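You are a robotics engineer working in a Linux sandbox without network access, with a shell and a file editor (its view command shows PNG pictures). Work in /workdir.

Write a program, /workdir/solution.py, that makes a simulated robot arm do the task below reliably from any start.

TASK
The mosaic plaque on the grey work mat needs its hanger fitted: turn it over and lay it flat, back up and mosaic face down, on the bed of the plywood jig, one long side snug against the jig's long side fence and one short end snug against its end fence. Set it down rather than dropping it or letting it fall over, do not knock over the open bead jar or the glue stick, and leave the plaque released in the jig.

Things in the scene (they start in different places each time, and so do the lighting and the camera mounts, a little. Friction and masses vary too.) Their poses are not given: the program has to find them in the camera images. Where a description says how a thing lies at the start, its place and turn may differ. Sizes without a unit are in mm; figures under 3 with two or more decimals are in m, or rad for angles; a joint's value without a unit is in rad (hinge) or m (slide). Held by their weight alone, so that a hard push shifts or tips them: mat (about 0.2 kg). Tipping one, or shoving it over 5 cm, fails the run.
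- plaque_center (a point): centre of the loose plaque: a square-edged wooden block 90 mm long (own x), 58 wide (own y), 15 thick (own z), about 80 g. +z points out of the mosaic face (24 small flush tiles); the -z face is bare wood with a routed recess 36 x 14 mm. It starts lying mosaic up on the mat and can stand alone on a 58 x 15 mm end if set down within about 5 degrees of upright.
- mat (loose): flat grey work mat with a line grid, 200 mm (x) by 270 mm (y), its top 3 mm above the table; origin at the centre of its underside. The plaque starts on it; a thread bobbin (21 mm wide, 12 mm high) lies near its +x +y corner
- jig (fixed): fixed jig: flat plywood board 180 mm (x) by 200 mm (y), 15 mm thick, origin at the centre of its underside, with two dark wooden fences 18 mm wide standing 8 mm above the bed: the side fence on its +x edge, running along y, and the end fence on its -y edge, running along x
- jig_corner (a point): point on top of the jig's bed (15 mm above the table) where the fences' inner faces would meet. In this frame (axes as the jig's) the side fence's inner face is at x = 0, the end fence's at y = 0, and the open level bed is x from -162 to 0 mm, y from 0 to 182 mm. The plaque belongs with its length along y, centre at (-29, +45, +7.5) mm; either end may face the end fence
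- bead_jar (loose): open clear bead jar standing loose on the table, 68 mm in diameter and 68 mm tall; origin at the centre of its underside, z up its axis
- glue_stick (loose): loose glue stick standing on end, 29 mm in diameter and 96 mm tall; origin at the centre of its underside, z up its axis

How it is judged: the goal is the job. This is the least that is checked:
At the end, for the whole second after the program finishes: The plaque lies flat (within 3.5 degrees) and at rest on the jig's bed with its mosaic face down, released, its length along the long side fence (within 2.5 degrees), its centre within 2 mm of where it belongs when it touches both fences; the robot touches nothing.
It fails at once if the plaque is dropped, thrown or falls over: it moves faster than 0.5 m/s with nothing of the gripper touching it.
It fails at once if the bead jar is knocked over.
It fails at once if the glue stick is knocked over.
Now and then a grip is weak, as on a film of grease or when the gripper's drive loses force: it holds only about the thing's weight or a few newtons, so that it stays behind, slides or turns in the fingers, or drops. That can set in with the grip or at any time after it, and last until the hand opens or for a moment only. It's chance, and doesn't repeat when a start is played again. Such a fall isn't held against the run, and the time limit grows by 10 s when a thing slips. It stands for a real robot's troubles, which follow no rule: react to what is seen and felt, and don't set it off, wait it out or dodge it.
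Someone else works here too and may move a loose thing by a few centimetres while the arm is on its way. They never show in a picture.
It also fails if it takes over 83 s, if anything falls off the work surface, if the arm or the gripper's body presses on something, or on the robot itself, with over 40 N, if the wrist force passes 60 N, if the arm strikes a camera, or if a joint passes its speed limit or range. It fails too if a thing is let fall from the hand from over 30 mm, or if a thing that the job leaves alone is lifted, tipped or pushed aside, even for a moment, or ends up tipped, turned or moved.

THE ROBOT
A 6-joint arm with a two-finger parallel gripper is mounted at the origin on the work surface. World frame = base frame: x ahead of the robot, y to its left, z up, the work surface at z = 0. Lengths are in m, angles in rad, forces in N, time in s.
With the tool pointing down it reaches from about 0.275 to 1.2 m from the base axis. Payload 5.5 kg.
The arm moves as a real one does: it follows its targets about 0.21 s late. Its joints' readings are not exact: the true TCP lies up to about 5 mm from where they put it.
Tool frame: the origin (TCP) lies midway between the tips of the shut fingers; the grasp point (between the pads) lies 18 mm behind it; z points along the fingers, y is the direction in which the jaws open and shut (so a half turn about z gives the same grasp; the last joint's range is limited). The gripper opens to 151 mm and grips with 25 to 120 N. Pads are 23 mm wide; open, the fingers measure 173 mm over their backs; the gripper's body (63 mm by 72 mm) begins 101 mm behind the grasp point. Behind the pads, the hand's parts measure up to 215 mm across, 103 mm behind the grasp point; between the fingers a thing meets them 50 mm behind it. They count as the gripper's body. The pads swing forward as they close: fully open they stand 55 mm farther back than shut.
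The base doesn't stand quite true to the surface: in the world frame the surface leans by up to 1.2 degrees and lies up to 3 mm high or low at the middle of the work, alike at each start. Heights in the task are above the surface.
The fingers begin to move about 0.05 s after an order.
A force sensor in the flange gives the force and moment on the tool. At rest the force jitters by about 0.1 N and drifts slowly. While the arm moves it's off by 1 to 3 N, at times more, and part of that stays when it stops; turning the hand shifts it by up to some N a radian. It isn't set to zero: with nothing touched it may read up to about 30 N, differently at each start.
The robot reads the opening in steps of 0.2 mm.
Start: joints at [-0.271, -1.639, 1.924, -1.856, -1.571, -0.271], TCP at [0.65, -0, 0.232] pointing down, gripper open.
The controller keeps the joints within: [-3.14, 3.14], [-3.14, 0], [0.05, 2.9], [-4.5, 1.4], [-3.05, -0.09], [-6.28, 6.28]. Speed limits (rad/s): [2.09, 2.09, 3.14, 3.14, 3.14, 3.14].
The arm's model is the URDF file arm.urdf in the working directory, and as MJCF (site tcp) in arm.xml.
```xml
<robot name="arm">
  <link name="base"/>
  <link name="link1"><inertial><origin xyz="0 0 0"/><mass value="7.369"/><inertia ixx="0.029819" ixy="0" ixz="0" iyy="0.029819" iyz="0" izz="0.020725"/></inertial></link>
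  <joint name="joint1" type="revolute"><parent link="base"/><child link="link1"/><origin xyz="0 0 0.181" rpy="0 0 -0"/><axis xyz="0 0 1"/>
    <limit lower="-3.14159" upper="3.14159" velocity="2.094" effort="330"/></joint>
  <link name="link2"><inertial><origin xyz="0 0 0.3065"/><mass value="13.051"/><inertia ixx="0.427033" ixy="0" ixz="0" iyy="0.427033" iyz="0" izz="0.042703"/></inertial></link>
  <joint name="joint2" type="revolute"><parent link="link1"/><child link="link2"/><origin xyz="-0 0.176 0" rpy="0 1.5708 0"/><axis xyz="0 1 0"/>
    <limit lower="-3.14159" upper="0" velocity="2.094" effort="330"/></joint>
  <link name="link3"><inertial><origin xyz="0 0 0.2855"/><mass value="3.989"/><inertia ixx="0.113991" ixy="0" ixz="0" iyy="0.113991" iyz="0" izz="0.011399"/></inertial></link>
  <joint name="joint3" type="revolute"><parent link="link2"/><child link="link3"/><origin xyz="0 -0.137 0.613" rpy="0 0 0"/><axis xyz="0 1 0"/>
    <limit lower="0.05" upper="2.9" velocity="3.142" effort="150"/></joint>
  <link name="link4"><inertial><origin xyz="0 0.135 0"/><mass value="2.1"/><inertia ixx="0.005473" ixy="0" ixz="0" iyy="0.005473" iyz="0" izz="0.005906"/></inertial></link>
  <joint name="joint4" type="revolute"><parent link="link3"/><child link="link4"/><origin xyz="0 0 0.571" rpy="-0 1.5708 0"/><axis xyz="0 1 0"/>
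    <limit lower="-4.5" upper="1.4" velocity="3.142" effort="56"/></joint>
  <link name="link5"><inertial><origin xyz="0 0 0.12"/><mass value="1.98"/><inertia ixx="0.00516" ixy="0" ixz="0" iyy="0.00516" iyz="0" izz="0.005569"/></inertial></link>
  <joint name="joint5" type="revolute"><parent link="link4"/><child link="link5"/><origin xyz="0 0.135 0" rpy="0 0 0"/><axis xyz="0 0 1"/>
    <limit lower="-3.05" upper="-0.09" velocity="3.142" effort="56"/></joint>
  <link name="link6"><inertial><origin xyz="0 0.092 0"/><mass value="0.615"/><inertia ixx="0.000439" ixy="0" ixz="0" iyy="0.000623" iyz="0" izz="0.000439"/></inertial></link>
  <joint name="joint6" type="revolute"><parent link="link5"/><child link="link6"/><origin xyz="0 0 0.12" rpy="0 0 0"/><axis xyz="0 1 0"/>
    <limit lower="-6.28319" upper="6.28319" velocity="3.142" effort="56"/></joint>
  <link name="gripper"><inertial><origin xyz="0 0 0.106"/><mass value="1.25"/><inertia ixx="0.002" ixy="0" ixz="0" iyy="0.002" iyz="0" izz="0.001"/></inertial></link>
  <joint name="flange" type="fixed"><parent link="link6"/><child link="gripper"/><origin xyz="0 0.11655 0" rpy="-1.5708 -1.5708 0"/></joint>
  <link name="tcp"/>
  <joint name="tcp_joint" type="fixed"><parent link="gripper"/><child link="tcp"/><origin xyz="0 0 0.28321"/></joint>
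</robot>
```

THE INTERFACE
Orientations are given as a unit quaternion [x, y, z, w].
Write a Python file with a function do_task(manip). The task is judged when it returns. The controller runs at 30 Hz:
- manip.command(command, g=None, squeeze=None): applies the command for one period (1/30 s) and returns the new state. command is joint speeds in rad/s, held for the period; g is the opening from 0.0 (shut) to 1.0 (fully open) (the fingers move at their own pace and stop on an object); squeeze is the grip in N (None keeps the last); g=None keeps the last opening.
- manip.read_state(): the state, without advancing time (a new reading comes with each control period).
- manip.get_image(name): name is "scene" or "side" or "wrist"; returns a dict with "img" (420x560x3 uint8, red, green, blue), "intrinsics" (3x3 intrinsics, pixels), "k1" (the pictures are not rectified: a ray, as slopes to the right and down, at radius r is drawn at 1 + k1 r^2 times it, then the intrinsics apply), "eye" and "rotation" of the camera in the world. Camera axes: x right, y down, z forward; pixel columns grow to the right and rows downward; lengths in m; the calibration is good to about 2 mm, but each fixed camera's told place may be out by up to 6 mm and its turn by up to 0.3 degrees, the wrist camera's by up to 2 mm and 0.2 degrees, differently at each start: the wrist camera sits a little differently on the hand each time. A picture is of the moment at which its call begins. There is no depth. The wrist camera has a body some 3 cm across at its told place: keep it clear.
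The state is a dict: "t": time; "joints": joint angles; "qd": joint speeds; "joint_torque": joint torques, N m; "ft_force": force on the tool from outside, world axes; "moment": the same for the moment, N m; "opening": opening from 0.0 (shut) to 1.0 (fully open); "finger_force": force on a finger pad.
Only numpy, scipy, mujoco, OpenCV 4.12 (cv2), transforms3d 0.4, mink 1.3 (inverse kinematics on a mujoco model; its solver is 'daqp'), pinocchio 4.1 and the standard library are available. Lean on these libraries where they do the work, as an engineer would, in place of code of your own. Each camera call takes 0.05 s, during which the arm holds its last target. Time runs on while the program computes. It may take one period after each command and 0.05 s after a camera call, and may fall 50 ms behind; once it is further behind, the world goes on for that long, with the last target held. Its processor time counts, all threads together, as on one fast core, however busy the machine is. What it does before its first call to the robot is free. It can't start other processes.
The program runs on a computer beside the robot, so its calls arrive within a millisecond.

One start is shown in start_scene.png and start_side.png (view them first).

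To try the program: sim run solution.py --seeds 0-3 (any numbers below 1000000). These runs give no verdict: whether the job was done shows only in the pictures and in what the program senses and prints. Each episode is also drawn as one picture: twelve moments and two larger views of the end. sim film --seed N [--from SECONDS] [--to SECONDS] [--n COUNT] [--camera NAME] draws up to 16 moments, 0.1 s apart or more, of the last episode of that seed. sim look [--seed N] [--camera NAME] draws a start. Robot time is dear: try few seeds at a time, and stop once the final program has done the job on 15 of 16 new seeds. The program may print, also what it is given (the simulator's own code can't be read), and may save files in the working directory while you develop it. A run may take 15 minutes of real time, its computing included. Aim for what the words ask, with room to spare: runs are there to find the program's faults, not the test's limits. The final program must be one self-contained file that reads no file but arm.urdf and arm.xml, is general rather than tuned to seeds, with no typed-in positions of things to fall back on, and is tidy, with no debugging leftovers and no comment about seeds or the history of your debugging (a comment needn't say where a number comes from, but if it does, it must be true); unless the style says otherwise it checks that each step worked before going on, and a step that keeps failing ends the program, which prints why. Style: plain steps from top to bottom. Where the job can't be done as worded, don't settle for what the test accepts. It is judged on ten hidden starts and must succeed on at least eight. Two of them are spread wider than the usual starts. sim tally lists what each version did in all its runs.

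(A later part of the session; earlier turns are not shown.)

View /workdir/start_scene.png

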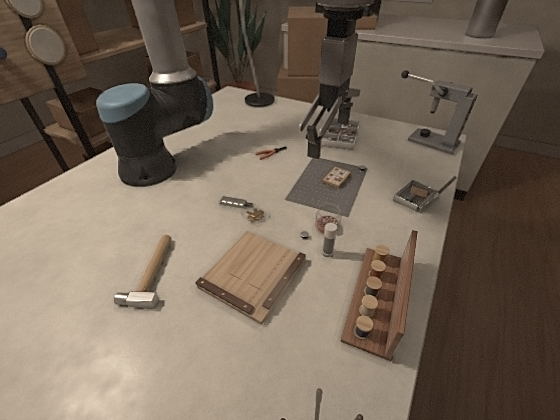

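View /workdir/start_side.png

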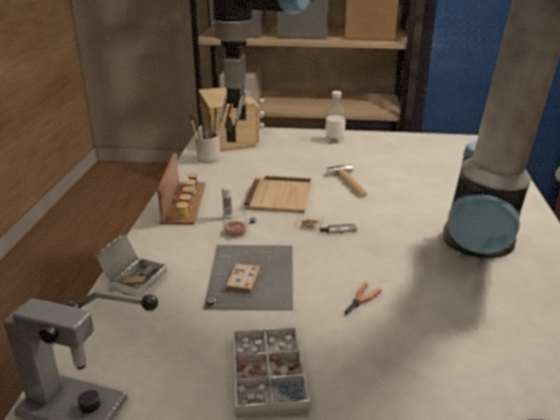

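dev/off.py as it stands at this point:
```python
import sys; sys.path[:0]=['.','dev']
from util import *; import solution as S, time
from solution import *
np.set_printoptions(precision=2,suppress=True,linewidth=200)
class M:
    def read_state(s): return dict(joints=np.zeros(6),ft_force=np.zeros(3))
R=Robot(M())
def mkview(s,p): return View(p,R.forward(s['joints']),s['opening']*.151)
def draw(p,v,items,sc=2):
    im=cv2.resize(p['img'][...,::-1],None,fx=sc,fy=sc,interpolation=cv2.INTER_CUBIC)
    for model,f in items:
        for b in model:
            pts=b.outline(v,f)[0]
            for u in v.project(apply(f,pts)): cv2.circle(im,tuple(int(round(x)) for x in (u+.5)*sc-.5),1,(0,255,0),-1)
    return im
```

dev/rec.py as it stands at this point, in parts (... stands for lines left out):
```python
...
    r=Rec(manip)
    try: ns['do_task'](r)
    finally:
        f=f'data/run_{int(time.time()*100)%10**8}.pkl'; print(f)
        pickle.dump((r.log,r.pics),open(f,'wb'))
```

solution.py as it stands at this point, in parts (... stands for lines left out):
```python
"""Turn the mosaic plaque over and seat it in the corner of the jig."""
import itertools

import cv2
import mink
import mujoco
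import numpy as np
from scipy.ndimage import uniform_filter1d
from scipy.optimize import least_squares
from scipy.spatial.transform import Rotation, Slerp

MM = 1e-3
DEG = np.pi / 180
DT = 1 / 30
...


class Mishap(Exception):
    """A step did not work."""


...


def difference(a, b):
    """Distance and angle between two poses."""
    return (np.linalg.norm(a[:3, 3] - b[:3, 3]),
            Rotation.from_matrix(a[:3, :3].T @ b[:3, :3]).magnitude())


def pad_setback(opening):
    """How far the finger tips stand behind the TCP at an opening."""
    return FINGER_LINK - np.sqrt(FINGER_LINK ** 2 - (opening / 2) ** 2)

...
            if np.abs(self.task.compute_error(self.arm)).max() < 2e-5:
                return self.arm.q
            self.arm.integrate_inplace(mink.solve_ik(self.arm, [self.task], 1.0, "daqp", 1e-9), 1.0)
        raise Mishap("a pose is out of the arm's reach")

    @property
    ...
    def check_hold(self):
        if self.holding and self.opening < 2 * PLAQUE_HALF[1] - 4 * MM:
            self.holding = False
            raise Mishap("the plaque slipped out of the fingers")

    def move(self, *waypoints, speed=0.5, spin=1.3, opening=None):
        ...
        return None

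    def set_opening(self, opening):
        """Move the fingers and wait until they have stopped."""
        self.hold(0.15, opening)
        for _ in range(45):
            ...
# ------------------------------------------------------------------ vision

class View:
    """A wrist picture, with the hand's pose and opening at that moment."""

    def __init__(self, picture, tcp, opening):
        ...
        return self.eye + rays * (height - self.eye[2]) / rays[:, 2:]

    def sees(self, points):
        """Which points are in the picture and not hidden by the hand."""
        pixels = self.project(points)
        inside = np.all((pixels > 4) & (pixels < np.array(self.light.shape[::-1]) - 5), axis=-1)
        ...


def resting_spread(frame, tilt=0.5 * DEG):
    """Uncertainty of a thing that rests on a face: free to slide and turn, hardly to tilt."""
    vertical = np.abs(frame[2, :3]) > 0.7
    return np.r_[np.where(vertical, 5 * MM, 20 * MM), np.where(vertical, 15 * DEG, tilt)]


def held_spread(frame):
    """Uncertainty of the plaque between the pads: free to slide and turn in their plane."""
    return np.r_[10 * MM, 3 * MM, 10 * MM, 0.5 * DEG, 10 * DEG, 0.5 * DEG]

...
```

```bash
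cd /workdir; cp solution.py dev/v1.py; cat > solution.py <<'E'
"""Turn the mosaic plaque over and seat it in the corner of the jig.

The hand is too bulky to turn the plaque over in one grip, so it takes two quarter turns:
  1. find the jig, the plaque and the mat with the wrist camera;
  2. grip the plaque across its width with the hand leaning, roll it and stand it on the mat;
  3. grip it again from behind, roll it mosaic down and lay it on the jig's bed;
  4. push it against both fences with the shut fingers, by feel, and look at the result.
When a step goes wrong the plaque is put down and looked for, and the work goes on from how it lies.

Poses are 4x4 matrices in the world. The plaque's z points out of the mosaic; the jig's origin is
the corner between its fences; the mat's is the middle of its top.
"""
import itertools
from contextlib import suppress
from dataclasses import dataclass

import cv2
import mink
import mujoco
import numpy as np
from numpy.linalg import inv, norm
from scipy.ndimage import uniform_filter1d
from scipy.optimize import least_squares
from scipy.spatial.transform import Rotation, Slerp

MM = 1e-3
DEG = np.pi / 180
DT = 1 / 30
X, Y, UP = np.eye(3)

# The things
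PLAQUE_HALF = np.array([45, 29, 7.5]) * MM
HALF_LENGTH, HALF_WIDTH, HALF_THICKNESS = PLAQUE_HALF
MAT_TOP = 3 * MM
MAT_HALF = np.array([100, 135]) * MM
BED_TOP = 15 * MM
BOARD_MIDDLE = np.array([-72, 82, 0]) * MM  # this and the next two are in the jig's frame
SEATED = np.array([-HALF_WIDTH, HALF_LENGTH, HALF_THICKNESS])
LANDING = SEATED + np.array([-27, 9, 0]) * MM  # leaves room for a finger beside the side fence

# The robot
SPEED_LIMITS = np.array([2.09, 2.09, 3.14, 3.14, 3.14, 3.14])
ARM_TIME_CONSTANT = 0.1
FULL_OPENING = 151 * MM
FINGER_LINK = 80 * MM
FINGER_HALF = 11.5 * MM  # half a pad's width, and about half the shut fingers' thickness
CAMERA_ASIDE, CAMERA_BEHIND = 80 * MM, 223 * MM

# The method
SQUEEZE = 60.0
CLEAR_OPENING = 86 * MM
LYING_LEAN = 38 * DEG
STANDING_LEAN = 90 * DEG - LYING_LEAN
MAX_LEAN = 58 * DEG
HOVER = 12 * MM
TRAVEL_HEIGHT = 0.15  # clears the glue stick even with the plaque hanging from the fingers
SURVEY_POINTS = [(0.53, 0.0, 0.56), (0.56, 0.2, 0.6), (0.56, -0.2, 0.6)]  # viewpoints of the hand
EDGE_SLOPE = 2.0  # grey levels a pixel
GOOD_MATCH = 0.68  # share of a model's outline that must lie on edges
ATTEMPTS = 6


class Mishap(Exception):
    """A step did not work."""


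# ---------------------------------------------------------------- geometry

def pose(rotation=np.eye(3), position=(0, 0, 0)):
    result = np.eye(4)
    result[:3, :3], result[:3, 3] = rotation, position
    return result


def shifted(frame, offset):
    return pose(frame[:3, :3], frame[:3, 3] + offset)


def at_height(frame, height):
    return shifted(frame, (height - frame[2, 3]) * UP)


def apply(frame, points):
    return np.asarray(points) @ frame[:3, :3].T + frame[:3, 3]


def turn(axis, angle):
    return Rotation.from_euler(axis, angle).as_matrix()


def unit(vector):
    return vector / norm(vector, axis=-1, keepdims=True)


def towards(axis, direction):
    """The sense of an axis that goes more with the direction."""
    return axis if axis @ direction >= 0 else -axis


def difference(a, b):
    """Distance and angle between two poses."""
    return norm(a[:3, 3] - b[:3, 3]), Rotation.from_matrix(a[:3, :3].T @ b[:3, :3]).magnitude()


def level(heading):
    """Rotation with z up and x along the heading."""
    return turn("z", np.arctan2(heading[1], heading[0]))


def hand_rotation(heading, lean=0.0):
    """Fingers down, camera on the heading's side, wrist leaning to that side by lean."""
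    return level(heading) @ turn("y", lean) @ turn("x", np.pi)


def pad_setback(opening):
    """How far the finger tips stand behind the TCP at an opening."""
    return FINGER_LINK - np.sqrt(FINGER_LINK ** 2 - (opening / 2) ** 2)


def plaque_corners(plaque):
    return apply(plaque, PLAQUE_HALF * list(itertools.product((-1, 1), repeat=3)))


def tilt(plaque):
    """Angle between the vertical and the plaque's nearest axis."""
    return np.arccos(min(1.0, np.abs(plaque[2, :3]).max()))


def squared_up(plaque):
    """The plaque's pose without its tilt."""
    axis = plaque[:3, np.argmax(np.abs(plaque[2, :3]))]
    righting = Rotation.align_vectors([UP], [towards(axis, UP)])[0].as_matrix()
    return pose(righting @ plaque[:3, :3], plaque[:3, 3])


def resting_on(rotation, point):
    """Pose of the plaque, so turned, with its centre over a point and its lowest part level with it."""
    return pose(rotation, point + (np.abs(rotation[2]) @ PLAQUE_HALF) * UP)


def mosaic_up(plaque):
    return plaque[2, 2] > 0.7


def mosaic_down(plaque):
    return plaque[2, 2] < -0.7


# ------------------------------------------------------------------- robot

class Robot:
    def __init__(self, manip):
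        self.manip = manip
        self.state = manip.read_state()
        self.target = np.array(self.state["joints"])
        self.forces = [self.state["ft_force"]]
        self.held = None  # the plaque's pose in the hand, while it is gripped
        self.arm = mink.Configuration(mujoco.MjModel.from_xml_path("arm.xml"))
        self.task = mink.FrameTask("tcp", "site", position_cost=1.0, orientation_cost=1.0)

    def forward(self, joints):
        self.arm.update(joints)
        return self.arm.get_transform_frame_to_world("tcp", "site").as_matrix()

    def inverse(self, tcp, near):
        self.arm.update(near)
        self.task.set_target(mink.SE3.from_matrix(tcp))
        for _ in range(20):
            if np.abs(self.task.compute_error(self.arm)).max() < 2e-5:
                return self.arm.q
            self.arm.integrate_inplace(mink.solve_ik(self.arm, [self.task], 1.0, "daqp", 1e-9), 1.0)
        raise Mishap("a pose is out of the arm's reach")

    @property
    def tcp(self):
        return self.forward(self.state["joints"])

    @property
    def opening(self):
        return self.state["opening"] * FULL_OPENING

    def step(self, joints, opening=None):
        speeds = np.clip((joints - self.target) / DT, -0.85 * SPEED_LIMITS, 0.85 * SPEED_LIMITS)
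        self.state = self.manip.command(speeds, None if opening is None else opening / FULL_OPENING, SQUEEZE)
        self.target = self.target + speeds * DT
        self.forces = self.forces[-3:] + [self.state["ft_force"]]
        if self.held is not None and self.opening < 2 * HALF_WIDTH - 8 * MM:
            self.held = None
            raise Mishap("the plaque slipped out of the fingers")

    def wait(self, seconds, opening=None):
        for _ in range(round(seconds / DT)):
            self.step(self.target, opening)

    def move(self, *waypoints, speed=0.5, spin=1.3, opening=None):
        """Move in straight lines through the waypoints, rounding the corners, and settle."""
        poses = [self.forward(self.target), *waypoints]
        path, times = [self.target], [0.0]
        for a, b in zip(poses, poses[1:]):
            distance, angle = difference(a, b)
            duration = max(distance / speed, angle / spin, DT)
            pieces = int(max(distance / 0.02, angle / 0.06)) + 1
            slerp = Slerp([0, 1], Rotation.from_matrix([a[:3, :3], b[:3, :3]]))
            for u in np.linspace(0, 1, pieces + 1)[1:]:
                tcp = pose(slerp(u).as_matrix(), (1 - u) * a[:3, 3] + u * b[:3, 3])
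                path.append(self.inverse(tcp, path[-1]))
                joint_time = np.max(np.abs(path[-1] - path[-2]) / (0.55 * SPEED_LIMITS))
                times.append(times[-1] + max(duration / pieces, joint_time))
        ticks = np.arange(-7 * DT, times[-1] + 8 * DT, DT)
        plan = np.column_stack([np.interp(ticks, times, joint) for joint in np.transpose(path)])
        for width in (9, 5):
            plan = uniform_filter1d(plan, width, axis=0, mode="nearest")
        plan += ARM_TIME_CONSTANT * np.gradient(plan, DT, axis=0)  # leads the arm's lag
        for joints in plan[1:]:
            self.step(joints, opening)
        self.wait(0.17)

    def carry(self, *plaque_poses):
        """Move so that the gripped plaque passes through the poses."""
        self.move(*[plaque @ inv(self.held) for plaque in plaque_poses], speed=0.35)

    def rise(self, distance):
        self.move(shifted(self.forward(self.target), distance * UP), speed=0.2)

    def feel(self, direction, expected, beyond, force=3.5):
        """Advance until something resists, at a crawl near the expected distance, and rest against it.

        Returns the distance covered, or None if nothing was met.
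        """
        start = self.forward(self.target)
        unloaded = np.mean(self.forces, axis=0)
        travelled, reached = 0.0, None
        while reached is None and travelled < expected + beyond:
            travelled += DT * np.clip(5 * (expected - 2 * MM - travelled), 8 * MM, 25 * MM)
            self.step(self.inverse(shifted(start, travelled * direction), self.target))
            if (unloaded - self.state["ft_force"]) @ direction > force:
                reached = (self.tcp[:3, 3] - start[:3, 3]) @ direction
                self.step(self.inverse(shifted(start, reached * direction), self.target))
        self.wait(0.25)
        return reached

    def set_opening(self, opening):
        """Move the fingers and wait until they have stopped."""
        self.wait(0.13, opening)
        for _ in range(30):
            before = self.opening
            self.wait(0.07)
            if abs(self.opening - before) < 0.3 * MM:
                return

    def grip(self, plaque):
        self.set_opening(0.0)
        if not -6 * MM < self.opening - 2 * HALF_WIDTH < 2 * MM:
            raise Mishap(f"the fingers closed to {self.opening / MM:.0f} mm, not on the plaque's width")
        self.held = inv(self.tcp) @ plaque

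    def release(self):
        self.held = None
        self.set_opening(min(self.opening + 14 * MM, FULL_OPENING))

    def look(self):
        return View(self.manip.get_image("wrist"), self.tcp, self.opening)


# ------------------------------------------------------------------ vision

class View:
    """A wrist picture, with the hand's pose and opening at that moment."""

    def __init__(self, picture, tcp, opening):
        self.tcp, self.opening = tcp, opening
        self.eye = np.array(picture["eye"])
        self.rotation = Rotation.from_quat(picture["rotation"]).as_matrix()
        self.intrinsics, self.k1 = np.array(picture["intrinsics"]), picture["k1"]
        red, green, blue = cv2.split(picture["img"].astype(np.float32))
        self.light = cv2.GaussianBlur((red + green + blue) / 3, (0, 0), 0.7)
        cast = np.percentile((red / (blue + 1))[self.light > np.percentile(self.light, 30)][::7], 25)
        self.warmth = red - np.float32(cast) * blue  # near zero on grey things, lit or shaded
        self.cues = {"wood": self.warmth, "pale": -self.warmth, "dark": -self.light,
                     "any": cv2.merge([self.light, 1.5 * self.warmth, 3 * (red - green)])}

    def project(self, points):
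        local = (points - self.eye) @ self.rotation
        slopes = local[..., :2] / local[..., 2:]
        slopes = slopes * (1 + self.k1 * (slopes ** 2).sum(axis=-1, keepdims=True))
        return slopes * np.diag(self.intrinsics)[:2] + self.intrinsics[:2, 2]

    def onto_plane(self, pixels, height):
        slopes = cv2.undistortPoints(np.float32(pixels).reshape(-1, 1, 2), self.intrinsics,
                                     np.array([self.k1, 0, 0, 0])).reshape(-1, 2)
        rays = np.column_stack([slopes, np.ones(len(slopes))]) @ self.rotation.T
        return self.eye + rays * (height - self.eye[2]) / rays[:, 2:]

    def sees(self, points):
        """Which points are in the picture and not hidden by the hand."""
        pixels = self.project(points)
        inside = np.all((pixels > 4) & (pixels < np.array(self.light.shape[::-1]) - 5), axis=-1)
        to_hand = inv(self.tcp)
        eye = apply(to_hand, self.eye)
        sight = apply(to_hand, points) - eye
        shares = (np.arange(-170, 1, 4)[:, None] * MM - eye[2]) / sight[:, 2]
        x, y, back = np.moveaxis(np.abs(eye + np.minimum(shares, 1)[..., None] * sight) / MM, -1, 0)
        pad, tip = self.opening / 2 / MM, pad_setback(self.opening) / MM
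        pads = (x < 14) & (back > tip - 2) & (back < tip + 55) & (y > pad - 2) & (y < pad + 14)
        links = (x < 20) & (back > tip + 42) & (y > np.interp(back, [tip + 50, 130], [pad, 5])) & (y < pad + 36)
        body = (x < 33) & (back > 152) & (y < 45)
        return inside & ~(pads | links | body).any(axis=0)

    def contrast(self, cue, inner, outer):
        """How much more the cue shows at the inner pixels than at the outer ones."""
        a, b = (cv2.remap(self.cues[cue], np.float32(pixels), None, cv2.INTER_LINEAR,
                          borderMode=cv2.BORDER_REPLICATE) for pixels in (inner, outer))
        return norm(a - b, axis=-1) if cue == "any" else a - b

    def edges(self, cue, pixels, normals, reach):
        """The strongest edge within reach of each pixel along its normal, and whether it is distinct."""
        steps = np.arange(-reach - 0.5, reach + 0.6, 0.5)
        line = pixels[:, None] + steps[:, None] * normals[:, None]
        slope = self.contrast(cue, line - normals[:, None] / 2, line + normals[:, None] / 2)
        best = 1 + np.argmax((slope * np.exp(-0.5 * (steps / reach) ** 2))[:, 1:-1], axis=1)
        before, peak, after = (slope[np.arange(len(best)), best + i] for i in (-1, 0, 1))
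        fraction = np.clip((after - before) / (2 * np.maximum(2 * peak - before - after, 1e-3)), -1.5, 1.5)
        return pixels + (steps[best] + 0.5 * fraction)[:, None] * normals, peak > EDGE_SLOPE

    def wooden_patches(self, height, least_width):
        """Level pose and side lengths of the rectangle around each wood-coloured patch."""
        mask = np.uint8(self.warmth > 0.1 * self.light + 3)
        contours = cv2.findContours(mask, cv2.RETR_EXTERNAL, cv2.CHAIN_APPROX_SIMPLE)[0]
        cv2.drawContours(mask, contours, -1, 1, cv2.FILLED)
        size = round(least_width * self.intrinsics[0, 0] / self.eye[2]) | 1
        mask = cv2.morphologyEx(mask, cv2.MORPH_OPEN, cv2.getStructuringElement(cv2.MORPH_ELLIPSE, (size, size)))
        patches = []
        for contour in cv2.findContours(mask, cv2.RETR_EXTERNAL, cv2.CHAIN_APPROX_SIMPLE)[0]:
            centre, sides, angle = cv2.minAreaRect(np.float32(self.onto_plane(contour, height)[:, :2]))
            heading = (angle + 90 * (sides[1] > sides[0])) * DEG
            patches.append((pose(turn("z", heading), (*centre, height)), min(sides), max(sides)))
        return patches


class Box:
    """Points along the edges of a box (given in mm) that stands out in a cue.

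    A flat box is a mark on a face, seen only from the side that facing points to.
    """

    def __init__(self, low, high, cue, spacing, facing=None, keep=lambda point: True):
        centre, half = (np.add(high, low)) / 2, np.subtract(high, low) / 2
        self.cue, self.centre, self.facing = cue, centre * MM, facing
        rows = []
        for along, a, b in ((X, Y, UP), (Y, X, UP), (UP, X, Y)):
            count = max(2, round(2 * half @ along / spacing)) if half @ along else 0
            for face_a, face_b, u in itertools.product((a, -a), (b, -b), np.linspace(-0.8, 0.8, count)):
                point = centre + (u * along + face_a + face_b) * half
                if keep(point):
                    rows.append([point * MM, along, face_a, face_b])
        self.points, self.tangents, self.faces_a, self.faces_b = np.transpose(rows, (1, 0, 2))

    def outline(self, view, frame):
        """The visible outline: points in the box's frame, and their outward normals in the picture."""
        sight = apply(inv(frame), view.eye) - self.points
        if self.facing is not None and unit(sight[0]) @ self.facing < 0.5:
            return np.empty((0, 3)), np.empty((0, 2))
        chosen = ((sight * self.faces_a).sum(axis=1) > 0) != ((sight * self.faces_b).sum(axis=1) > 0)
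        chosen[chosen] = view.sees(apply(frame, self.points[chosen]))
        points = self.points[chosen]
        pixels = view.project(apply(frame, points))
        along = unit(view.project(apply(frame, points + MM * self.tangents[chosen])) - pixels)
        normals = along[:, ::-1] * [1, -1]
        outward = pixels - view.project(apply(frame, self.centre))
        return points, normals * np.sign((normals * outward).sum(axis=1, keepdims=True))


BACK_MARKS = [Box((-18, -7, -7.5), (18, 7, -7.5), "dark", 3, -UP),  # the recess and its pilot holes
              Box((-13.5, -1.5, -4), (-10.5, 1.5, -4), "dark", 3, -UP),
              Box((10.5, -1.5, -4), (13.5, 1.5, -4), "dark", 3, -UP)]
TILES = [Box((-39, -23, 7.5), (39, 23, 7.5), "pale", 5, UP)]
PLAQUE = [Box(-PLAQUE_HALF / MM, PLAQUE_HALF / MM, "wood", 4)] + BACK_MARKS
PLAQUE_ON_WOOD = [Box(-PLAQUE_HALF / MM, PLAQUE_HALF / MM, "any", 4)] + BACK_MARKS
MAT = [Box((-100, -135, -3), (100, 135, 0), "dark", 15)]
JIG = [Box((-162, 0, -15), (0, 182, 0), "wood", 8, keep=lambda p: p[0] < -161 or p[1] > 181),
       Box((0, 12, 0), (18, 182, 8), "dark", 8),
       Box((-162, -18, 0), (-12, 0, 8), "dark", 8)]


def resting_spread(frame):
    """Uncertainty of a thing that rests on a face: free to slide and turn, hardly to tilt."""
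    vertical = np.abs(frame[2, :3]) > 0.7
    return np.r_[np.where(vertical, 5 * MM, 20 * MM), np.where(vertical, 15 * DEG, 0.7 * DEG)]


def held_spread(frame):
    """Uncertainty of the plaque between the pads: free to slide and turn in their plane."""
    return np.r_[10 * MM, 3 * MM, 10 * MM, 0.5 * DEG, 10 * DEG, 0.5 * DEG]


def fit(view, model, guess, spread=resting_spread):
    """Pull the model's outline onto the picture's edges; returns the pose and how well it matches."""
    scale = spread(guess)

    def frame_at(x):
        return guess @ pose(Rotation.from_rotvec(x[3:] * scale[3:]).as_matrix(), x[:3] * scale[:3])

    x = np.zeros(6)
    for reach in (6, 3, 2):
        frame, parts = frame_at(x), []
        for box in model:
            points, normals = box.outline(view, frame)
            if len(points):
                parts.append((points, normals, *view.edges(box.cue, view.project(apply(frame, points)), normals, reach)))
        sizes = [len(part[0]) for part in parts]
        if sum(sizes) < 20:
            return guess, 0.0
        points, normals, edges, distinct = map(np.concatenate, zip(*parts))

        def misses(x):
            return ((view.project(apply(frame_at(x), points)) - edges) * normals).sum(axis=1)

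        def residuals(x):
            return np.r_[reach / 4 * np.arctan(4 / reach * misses(x)[distinct]), x]

        x = least_squares(residuals, x, method="lm", xtol=1e-4, ftol=1e-4).x
    on_edge = distinct & (np.abs(misses(x)) < 1)
    return frame_at(x), np.average(on_edge, weights=np.repeat(np.power(sizes, -0.5), sizes))


def search(view, model, frames, offsets, spread=resting_spread):
    """Try the model in each frame shifted by each offset, fit the likeliest, and return the best fit."""
    scored = []
    for frame in frames:
        contrasts = [np.zeros((len(offsets), 3))]
        for box in model:
            points, normals = (part[::2] for part in box.outline(view, frame))
            if len(points):
                pixels = view.project(apply(frame, points) + offsets[:, None])
                contrasts.append(view.contrast(box.cue, pixels - 2 * normals, pixels + 2 * normals))
        scores = np.clip(np.hstack(contrasts), -5, 20).mean(axis=1)
        scored.append((scores.max(), shifted(frame, offsets[scores.argmax()])))
    likeliest = sorted(scored, key=lambda item: -item[0])[:4]
    return max((fit(view, model, frame, spread) for _, frame in likeliest),
               key=lambda result: result[1], default=(None, 0.0))


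def grid(extent, step, axis_a=X, axis_b=Y):
    steps = np.arange(-extent, extent + step / 2, step)
    return np.array([a * axis_a + b * axis_b for a in steps for b in steps])


def spun(frame, degrees):
    """The frame turned about the vertical by each angle."""
    return [pose(turn("z", angle * DEG) @ frame[:3, :3], frame[:3, 3]) for angle in degrees]


def find_jig(view):
    frames = [board @ pose(position=-BOARD_MIDDLE)
              for patch, short, long in view.wooden_patches(BED_TOP, 0.07) if short > 0.12 and long < 0.28
              for board in spun(patch, [quarter + a for quarter in range(0, 360, 90) for a in (-3, 0, 3)])]
    jig, match = search(view, JIG, frames, grid(24 * MM, 4 * MM))
    return jig if match > GOOD_MATCH else None


def find_mat(view, plaque):
    frames = spun(at_height(pose(position=plaque[:3, 3]), MAT_TOP), range(0, 180, 3))
    mat, match = search(view, MAT, frames, grid(90 * MM, 6 * MM))
    return mat if match > 0.5 else None


def find_plaque(view, jig=None):
    """The plaque lying or standing on something grey or, if a jig is given, lying on that."""
    faces = [pose(), pose(turn("y", np.pi))]
    searches = [(PLAQUE, [frame for face in faces for frame in spun(patch @ face, (-4, 0, 4))], grid(9 * MM, 3 * MM))
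                for patch, short, long in view.wooden_patches(MAT_TOP + HALF_THICKNESS, 0.03)
                if 0.045 < short < 0.085 and 0.075 < long < 0.12]
    searches += [(PLAQUE, spun(patch @ pose(turn("y", np.pi / 2)), range(0, 360, 5)), grid(15 * MM, 3 * MM))
                 for patch, short, long in view.wooden_patches(MAT_TOP + HALF_LENGTH, 0.008) if 0.05 < long < 0.12]
    if jig is not None:
        middle = jig @ pose(position=BOARD_MIDDLE + HALF_THICKNESS * UP)
        searches += [(PLAQUE_ON_WOOD, spun(middle @ face, range(0, 180, 4)), grid(102 * MM, 3 * MM))
                     for face in faces[::-1]]
    for model, frames, offsets in searches:
        plaque, match = search(view, model + TILES, frames, offsets)
        if match > 0.6:
            return squared_up(plaque)
    return None


@dataclass
class Bench:
    """Where the jig and the mat are, and what follows from that."""
    jig: np.ndarray
    mat: np.ndarray

    @property
    def outward(self):
        """At the mat: across the arm, away from the jig and the tall things between the two."""
        return towards(unit(np.cross(UP, self.mat[:3, 3])), self.mat[:3, 3] - self.jig[:3, 3])

    @property
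    def jig_heading(self):
        """Along the side fence, towards the mat."""
        return towards(self.jig[:3, 1], self.mat[:3, 3] - self.jig[:3, 3])

    @property
    def standing_spot(self):
        """So far out on the mat that the leaning hand is low only over the mat itself."""
        return self.mat[:3, 3] + 35 * MM * self.outward

    @property
    def landing(self):
        return pose(level(self.jig_heading) @ turn("y", np.pi), apply(self.jig, LANDING))

    @property
    def jig_viewpoint(self):
        return overhead(apply(self.jig, (-0.06, 0.07, 0)), self.jig_heading, 0.45)

    @property
    def mat_viewpoint(self):
        return overhead(self.mat[:3, 3], self.outward, 0.52)

    def lean_side(self, axis):
        """The sense of an axis to lean the wrist to: outward, and not towards the robot's base."""
        return towards(axis, self.outward + unit(self.mat[:3, 3]))

    def over_mat(self, plaque):
        return np.all(np.abs(apply(inv(self.mat), plaque[:3, 3])[:2]) < MAT_HALF - 10 * MM)

    def over_jig(self, plaque):
        return np.all(np.abs(apply(inv(self.jig), plaque[:3, 3]) - BOARD_MIDDLE)[:2] < 0.11)

    def surface_under(self, plaque):
        station = self.jig if self.over_jig(plaque) else self.mat
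        return np.r_[plaque[:2, 3], station[2, 3]]

    def plaque_model(self, plaque):
        return PLAQUE_ON_WOOD if self.over_jig(plaque) else PLAQUE


def overhead(point, heading, height):
    """Hand pose that puts the camera at a height over a point and shows it clear of the fingers."""
    rotation = hand_rotation(heading)
    return pose(rotation, point + (height - CAMERA_BEHIND) * UP + (0.1 * height - CAMERA_ASIDE) * rotation[:, 0])


def see_plaque(robot, bench, expected):
    """The pose of the resting plaque, which may have been moved by a few centimetres."""
    view, model = robot.look(), bench.plaque_model(expected)
    plaque, match = fit(view, model, expected)
    if match < GOOD_MATCH:
        plaque, match = search(view, model, spun(expected, range(-32, 33, 4)), grid(60 * MM, 2.5 * MM))
    if match < GOOD_MATCH:
        raise Mishap("the plaque is not where it should be")
    return squared_up(plaque)


def see_held_plaque(robot, bench):
    """The pose of the gripped plaque, which may have slid or turned between the pads."""
    view, expected = robot.look(), robot.tcp @ robot.held
    model = bench.plaque_model(expected)
    plaque, match = fit(view, model, expected, held_spread)
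    if match < GOOD_MATCH:
        frames = [expected @ pose(turn("y", angle * DEG)) for angle in range(-88, 89, 4)]
        offsets = grid(45 * MM, 2.5 * MM, expected[:3, 0], expected[:3, 2])
        plaque, match = search(view, model, frames, offsets, held_spread)
    if match < GOOD_MATCH:
        raise Mishap("the plaque cannot be made out between the fingers")
    return plaque


# ------------------------------------------------------------------- steps

def survey(robot):
    """Find the jig, the plaque and the mat from high up, then measure the jig from nearby."""
    jig = mat = None
    for point in SURVEY_POINTS:
        robot.move(pose(hand_rotation(X), point))
        view = robot.look()
        if jig is None:
            jig = find_jig(view)
        if mat is None:
            plaque = find_plaque(view)
            mat = None if plaque is None else find_mat(view, plaque)
        if jig is not None and mat is not None:
            break
    else:
        raise Mishap("found no jig" if jig is None else "found no plaque on a mat")
    bench = Bench(jig, mat)
    robot.move(bench.jig_viewpoint)
    bench.jig, match = search(robot.look(), JIG, [jig], grid(12 * MM, 2 * MM))
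    if match < GOOD_MATCH:
        raise Mishap("the jig cannot be made out from nearby")
    return bench, plaque


def grasp_pose(plaque, rotation, face, margin):
    """Hand pose with the pads astride the plaque's middle, ending a margin short of one face."""
    leading_corner = plaque[:3, 3] + (HALF_THICKNESS - margin) * face
    tip = leading_corner - FINGER_HALF * np.sign(np.round(rotation[:, 0] @ face, 1)) * rotation[:, 0]
    return pose(rotation, tip + pad_setback(2 * HALF_WIDTH) * rotation[:, 2])


def check_grip(robot, bench):
    """Raise if the plaque has shifted in the fingers. A turn is harder to see with the back in view."""
    expected = robot.tcp @ robot.held
    distance, angle = difference(expected, see_held_plaque(robot, bench))
    sees_back = robot.held[2, 2] > 0
    if distance > 5 * MM or angle > (5 if sees_back else 2) * DEG:
        raise Mishap(f"the plaque shifted in the fingers by {distance / MM:.0f} mm and {angle / DEG:.0f} degrees")


def pick_lying(robot, bench, plaque, lean):
    """Grip the lying plaque across its width and lift it; returns where it lay."""
    robot.move(overhead(plaque[:3, 3], bench.lean_side(plaque[:3, 0]), 0.38), opening=CLEAR_OPENING)
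    plaque = see_plaque(robot, bench, plaque)
    heading = bench.lean_side(plaque[:3, 0])
    approach = 20 * MM

    def hand_over(plaque, height):
        rotation = hand_rotation(towards(plaque[:3, 0], heading), lean)
        return shifted(grasp_pose(plaque, rotation, -UP, 0), height * UP)

    robot.move(hand_over(plaque, 4 * approach), hand_over(plaque, approach))
    for _ in range(3):
        aimed_at, plaque = plaque, see_plaque(robot, bench, plaque)
        robot.move(hand_over(plaque, approach))
        if difference(aimed_at, plaque)[0] < 8 * MM:
            break
    else:
        raise Mishap("the plaque keeps moving")

    # Feel for the surface, then rise by what the pads will swing down as they close.
    swing = (pad_setback(CLEAR_OPENING) - pad_setback(2 * HALF_WIDTH)) * np.cos(lean)
    reached = robot.feel(-UP, approach + swing, 10 * MM)
    if reached is None or reached < approach + swing - 10 * MM:
        raise Mishap("the fingers did not come down beside the plaque")
    robot.rise(swing + 1.5 * MM)
    robot.grip(plaque)
    robot.rise(16 * MM)
    check_grip(robot, bench)
    return plaque


def pick_standing(robot, bench, plaque):
    """Grip the standing plaque from its outward side and lift it; returns where it stood."""
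    heading = bench.lean_side(plaque[:3, 2])

    def grasp(plaque):
        side = towards(plaque[:3, 2], heading)
        return grasp_pose(plaque, hand_rotation(side, STANDING_LEAN), -side, 2.5 * MM)

    robot.set_opening(CLEAR_OPENING)
    clear = robot.tcp if robot.tcp[2, 3] > plaque[2, 3] + 0.05 else shifted(robot.tcp, 20 * MM * UP)
    robot.move(clear, pose(hand_rotation(heading), plaque[:3, 3] + 35 * MM * UP),
               shifted(grasp(plaque), 15 * MM * UP), grasp(plaque))
    seen = see_plaque(robot, bench, plaque)
    distance, angle = difference(plaque, seen)
    if distance > 12 * MM or angle > 12 * DEG:
        raise Mishap("the standing plaque has been moved")
    if distance > 3.5 * MM or angle > 3 * DEG:
        plaque = seen
        robot.move(grasp(plaque))
    robot.grip(plaque)
    robot.rise(HOVER)
    check_grip(robot, bench)
    return plaque


def carry_over(robot, goal):
    """Carry the plaque to just above a goal, over the tall things if the way is long."""
    start = robot.tcp @ robot.held
    far = norm(goal[:2, 3] - start[:2, 3]) > 0.12
    height = TRAVEL_HEIGHT if far else max(start[2, 3], goal[2, 3] + HOVER) + 5 * MM
    robot.carry(at_height(start, height), at_height(goal, height), shifted(goal, HOVER * UP))


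def set_down(robot, bench):
    """Lower the hovering plaque until it is felt to rest, and let go; returns its pose."""
    check_grip(robot, bench)
    reached = robot.feel(-UP, HOVER, 10 * MM)
    if reached is None or reached < HOVER - 7 * MM:
        raise Mishap("the plaque did not meet the surface where it should")
    check_grip(robot, bench)
    plaque = squared_up(robot.tcp @ robot.held)
    robot.release()
    return plaque


def stand_on_end(robot, bench, plaque):
    """First quarter turn: from mosaic up to standing on the mat with its back outward."""
    plaque = pick_lying(robot, bench, plaque, LYING_LEAN)
    bench.mat = at_height(bench.mat, plaque[2, 3] - HALF_THICKNESS)
    heading = level(robot.tcp[:3, 0])[:, 0]
    in_heading = level(heading).T @ plaque[:3, :3]
    halfway = resting_on(level(heading + bench.outward) @ turn("y", -45 * DEG) @ in_heading,
                         (bench.surface_under(plaque) + bench.standing_spot) / 2)
    standing = resting_on(level(bench.outward) @ turn("y", -90 * DEG) @ in_heading, bench.standing_spot)
    robot.carry(shifted(halfway, 18 * MM * UP), shifted(standing, HOVER * UP))
    return see_plaque(robot, bench, set_down(robot, bench))


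def lay_flat(robot, bench, plaque):
    """Second quarter turn: from standing to lying, on the jig's bed if that leaves the mosaic down."""
    plaque = pick_standing(robot, bench, plaque)
    roll = Rotation.from_rotvec(90 * DEG * robot.tcp[:3, 1]).as_matrix()
    rolled = pose(roll @ plaque[:3, :3], plaque[:3, 3] + HOVER * UP)
    robot.carry(rolled)
    check_grip(robot, bench)
    return deliver(robot, bench)


def deliver(robot, bench):
    """Set the gripped, level plaque down: on the jig if it is mosaic down, else on the mat."""
    plaque = robot.tcp @ robot.held
    goal = bench.landing if mosaic_down(plaque) else resting_on(level(bench.outward), bench.mat[:3, 3])
    if goal[:3, 0] @ plaque[:3, 0] < 0:
        goal = goal @ pose(turn("z", np.pi))
    carry_over(robot, goal)
    return set_down(robot, bench)


def fetch(robot, bench, plaque):
    """Bring a plaque that lies astray to where the next step can deal with it."""
    pick_lying(robot, bench, plaque, lean=0.0)
    plaque = deliver(robot, bench)
    robot.rise(60 * MM)
    return plaque


def can_be_pushed_home(bench, plaque):
    local = inv(bench.jig) @ plaque
    low, high = (extreme(plaque_corners(local), axis=0) / MM for extreme in (np.min, np.max))
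    return abs(local[1, 0]) > np.cos(20 * DEG) and -135 < low[0] and high[0] < 2 and -2 < low[1] and high[1] < 160


def push_home(robot, bench, plaque):
    """Push the plaque to the side fence, along it to the end fence, and to the side fence again."""
    robot.move(shifted(robot.tcp, 50 * MM * UP), bench.jig_viewpoint)
    plaque = see_plaque(robot, bench, plaque)
    if not can_be_pushed_home(bench, plaque):
        raise Mishap("the plaque does not lie clear on the jig's bed")
    corners = plaque_corners(inv(bench.jig) @ plaque)
    gap = 9 * MM + FINGER_HALF
    side_push = np.array([-2 * HALF_WIDTH - FINGER_HALF, HALF_LENGTH, 0])  # where the fingers end up
    end_push = np.array([-HALF_WIDTH, 2 * HALF_LENGTH + FINGER_HALF, 0])
    first_start = np.array([corners[:, 0].min() - gap, corners[:, 1].mean(), 0])
    pushes = [(first_start, X, side_push),
              (np.array([-HALF_WIDTH, corners[:, 1].max() + gap, 0]), -Y, end_push),
              (side_push - 9 * MM * X, X, side_push)]

    def fingers(point, height):
        return at_height(pose(hand_rotation(bench.jig_heading), apply(bench.jig, point)), height)

    over, skim = 25 * MM, 4 * MM  # heights of the finger tips above the bed
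    bed = bench.jig[2, 3]
    robot.move(fingers(first_start, bed + 4 * over), opening=0.0, speed=0.25)
    robot.set_opening(0.0)
    robot.move(fingers(first_start, bed + over))
    reached = robot.feel(-UP, over, 10 * MM)
    if reached is None or reached < over - 8 * MM:
        raise Mishap("the fingers did not find the jig's bed")
    bed = robot.tcp[2, 3]

    for start, direction, end in pushes:
        if start is first_start:
            robot.rise(skim)
        else:
            robot.move(fingers(start, bed + over), fingers(start, bed + over - 4 * MM), speed=0.2)
            if robot.feel(-UP, 2 * over, -over - skim - 4 * MM, force=6.0) is not None:
                raise Mishap("the fingers came down on the plaque")
        expected, way = (end - start) @ direction, level(bench.jig[:3, 0]) @ direction
        reached = robot.feel(way, expected, 8 * MM, force=5.0)
        backed_off = shifted(robot.tcp, -5 * MM * way)
        robot.move(backed_off, at_height(backed_off, bed + over), speed=0.08)
        if reached is None or reached < expected - 7 * MM:
            raise Mishap("the plaque did not stop at the fence")

    robot.move(bench.jig_viewpoint)
    seated = pose(plaque[:3, :3], apply(bench.jig, SEATED))
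    seated[:3, :3] = level(towards(bench.jig[:3, 1], plaque[:3, 0])) @ turn("y", np.pi) @ turn("z", np.pi)
    local = inv(bench.jig) @ see_plaque(robot, bench, seated)
    miss, skew = norm((local[:3, 3] - SEATED)[:2]), np.arcsin(abs(local[0, 0]))
    if miss > 1.3 * MM or skew > 1.5 * DEG:
        raise Mishap(f"the plaque is {miss / MM:.1f} mm and {skew / DEG:.1f} degrees from its seat")
    print(f"Seated mosaic down, seen {miss / MM:.1f} mm and {skew / DEG:.1f} degrees from its place.")


def put_down_safely(robot, bench):
    """Set a plaque that has shifted in the fingers on whichever face the hand can reach."""
    place = robot.tcp @ robot.held
    for _ in range(3):
        plaque = see_held_plaque(robot, bench)
        robot.held = inv(robot.tcp) @ plaque
        clearance = plaque_corners(plaque)[:, 2].min() - bench.surface_under(plaque)[2]
        if clearance < 4 * MM and tilt(plaque) < 3 * DEG:
            return
        rests = [squared_up(plaque) @ pose(turn("y", quarter * 90 * DEG)) for quarter in range(4)]
        rests = [rest for rest in rests if -(rest @ inv(robot.held))[2, 2] > np.cos(MAX_LEAN)]
        rest = max(rests, key=lambda rest: abs(rest[2, 2]))
        stays = bench.over_mat(place) or mosaic_down(rest)
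        carry_over(robot, resting_on(rest[:3, :3], bench.surface_under(place) if stays else bench.standing_spot))
        robot.feel(-UP, HOVER, 10 * MM)


def recover(robot, bench):
    """Free the hand, then find the plaque again, looking at the nearer station first."""
    with suppress(Mishap):
        robot.wait(0.3)
        if robot.held is not None:
            put_down_safely(robot, bench)
    robot.release()
    robot.move(at_height(robot.tcp, max(robot.tcp[2, 3], TRAVEL_HEIGHT)), speed=0.3)
    near, far = sorted([(bench.mat_viewpoint, None), (bench.jig_viewpoint, bench.jig)],
                       key=lambda station: difference(station[0], robot.tcp)[0])
    between = overhead((bench.mat[:3, 3] + apply(bench.jig, BOARD_MIDDLE)) / 2, bench.outward, 0.6)
    for viewpoint, jig in (near, (between, None), far):
        robot.move(viewpoint, opening=CLEAR_OPENING)
        plaque = find_plaque(robot.look(), jig)
        if plaque is not None:
            return plaque
    raise Mishap("the plaque is nowhere to be seen")


def turn_over_and_seat(robot, bench, plaque):
    """Do the steps that remain for the plaque as it now rests."""
    while not mosaic_down(plaque):
        if mosaic_up(plaque) and not bench.over_mat(plaque):
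            plaque = fetch(robot, bench, plaque)
        if mosaic_up(plaque):
            plaque = stand_on_end(robot, bench, plaque)
        plaque = lay_flat(robot, bench, plaque)
    if not can_be_pushed_home(bench, plaque):
        plaque = fetch(robot, bench, plaque)
    push_home(robot, bench, plaque)


def do_task(manip):
    robot = Robot(manip)
    try:
        bench, plaque = survey(robot)
        for attempt in range(1, ATTEMPTS + 1):
            try:
                turn_over_and_seat(robot, bench, plaque)
                return
            except Mishap as mishap:
                print(f"Attempt {attempt}, at {robot.state['t']:.0f} s: {mishap}.")
            plaque = recover(robot, bench)
        print(f"Giving up after {ATTEMPTS} attempts.")
    except Mishap as mishap:
        print(f"Giving up: {mishap}.")
E
cat > dev/rec.py <<'E'
"""Development wrapper: runs solution.py, records what it senses and traces its fits."""
import pickle, time, os, sys, types, numpy as np
from scipy.spatial.transform import Rotation
class Rec:
    def __init__(s,m): s.m=m; s.log=[]; s.pics=[]; s.state=None
    def read_state(s): s.state=s.m.read_state(); return s.state
    def command(s,c,g=None,squeeze=None):
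        s.state=s.m.command(c,g,squeeze); s.log.append((c,g,s.state)); return s.state
    def get_image(s,n):
        p=s.m.get_image(n); s.pics.append((n,s.state,p)); return p
S=types.ModuleType('solution'); sys.modules['solution']=S
exec(compile(open('solution.py').read(),'solution.py','exec'),S.__dict__)
def do_task(manip,hook=None):
    r=Rec(manip); fits=[]
    fit0=S.fit; feel0=S.Robot.feel; search0=S.search
    def fit(view,model,guess,spread=S.resting_spread):
        f,q=fit0(view,model,guess,spread); who=sys._getframe(1).f_code.co_name
        fits.append((len(r.pics)-1,who,guess,f,q))
        if who.startswith('see'):
            d=np.linalg.inv(guess)@f
            print(f"{r.state['t']:.1f} #{len(r.pics)-1} {who[4:8]} {np.round(d[:3,3]*1e3,1)} {np.round(Rotation.from_matrix(d[:3,:3]).as_rotvec(degrees=True),1)} q={q:.2f}")
        return f,q
    def search(*a,**k):
        f,q=search0(*a,**k)
        if f is not None: print(f"{r.state['t']:.1f} #{len(r.pics)-1} {sys._getframe(1).f_code.co_name} {np.round(f[:3,3]*1e3,1)} {np.round(Rotation.from_matrix(f[:3,:3]).as_euler('xyz',degrees=True),1)} q={q:.2f}")
        return f,q
    def feel(self,d,e,b,**k):
        x=feel0(self,d,e,b,**k); print(f"{r.state['t']:.1f} feel {None if x is None else round((x-e)*1e3,1)}"); return x
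    S.fit=fit; S.search=search; S.Robot.feel=feel
    if hook: hook(S,r)
    try: S.do_task(r)
    finally:
        S.fit=fit0; S.search=search0; S.Robot.feel=feel0
        f=f'data/run_{int(time.time()*100)%10**8}.pkl'; print(f)
        pickle.dump((r.log,r.pics,fits),open(f,'wb'))
E
python3 - <<'E'
import sys; sys.path[:0]=['dev']
from off import *
def show(n,f,q=None): print(n,f[:3,3]*1e3,Rotation.from_matrix(f[:3,:3]).as_euler('xyz',degrees=True),q)
log,pics=pickle.load(open('data/run_22048688.pkl','rb'))
V=[mkview(s,p) for n,s,p in pics]
t0=time.time(); j=find_jig(V[0]); show('j',j,time.time()-t0); p=find_plaque(V[0]); show('p',p,time.time()-t0); m=find_mat(V[0],p); show('m',m,time.time()-t0)
j,q=search(V[1],JIG,[j],grid(.012,.002)); show('j',j,q)
p=find_plaque(V[2]); show('p',p); print(fit(V[2],PLAQUE+TILES,p)[1])
ims=[draw(pics[2][2],V[2],[(PLAQUE+TILES,p)],4)[100:900,800:1600]]
hold=pose(Rotation.from_rotvec([-58.6,0,170.2],degrees=True).as_matrix(),np.array([-8.1,-.3,-9.2])*1e-3)
for i in range(10,15):
  for M_ in (PLAQUE,PLAQUE_ON_WOOD):
    g=V[i].tcp@hold; f,q=fit(V[i],M_,g,held_spread); show(i,inv(g)@f,q)
  if i in(12,13): ims.append(draw(pics[i][2],V[i],[(M_,f)],4)[600:1400,800:1600])
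for i in (1,15,16):
  t0=time.time(); p=find_plaque(V[i],j); print(time.time()-t0)
  if p is not None:
    f,q=fit(V[i],PLAQUE_ON_WOOD,p); show(i,inv(j)@f,q); ims.append(draw(pics[i][2],V[i],[(M_,f)],4)[200:1000,800:1600])
mont(ims,3,'data/m.png')
E
```

View /workdir/data/m.png

```text
j [ 495.26 -234.17   13.08] [-0.06  0.05 -2.82] 0.3376426696777344
p [546.83 229.78  13.17] [  0.     0.   101.63] 0.7013304233551025
m [578.51 222.39   6.03] [ 0.18  0.03 17.47] 1.3470995426177979
j [ 495.47 -236.6    14.67] [ 0.02  0.26 -2.77] 0.9850570973234978
p [545.76 228.75  16.03] [  0.     0.   101.64] None
0.8833333333333334
10 [ 0.86  0.49 -0.41] [-0.11 -0.54  0.19] 0.8124082555008445
10 [ 1.2   0.41 -1.22] [-0.08  0.33  0.1 ] 0.8022380802388733
11 [ 0.9   0.45 -1.03] [-0.11 -0.77  0.17] 0.7809232125511087
11 [ 0.89  0.45 -0.76] [-0.13 -0.54  0.2 ] 0.7800818223137064
12 [ 0.58  0.41 -0.47] [-0.08 -1.42  0.03] 0.895799372367457
12 [0.18 0.39 0.73] [-0.07 -2.29  0.04] 0.8749592468409485
13 [ 1.59  0.62 -3.3 ] [-0.03  0.48 -0.03] 0.6782924669972656
13 [ 1.49  0.56 -3.02] [ 0.    0.43 -0.  ] 0.8001942635983351
14 [0.41 0.66 0.09] [-0.06 -1.41 -0.03] 0.7181634998062254
14 [0.12 0.57 0.86] [-0.02 -2.12  0.07] 0.8259463115116463
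7.637295484542847
3.7467586994171143
15 [-55.01  50.58   5.73] [-179.72   -0.17  -90.61] 0.9945280456262128
4.614295959472656
16 [-28.77  44.5    5.11] [-179.56   -0.17  -89.71] 0.9939181955205763
```

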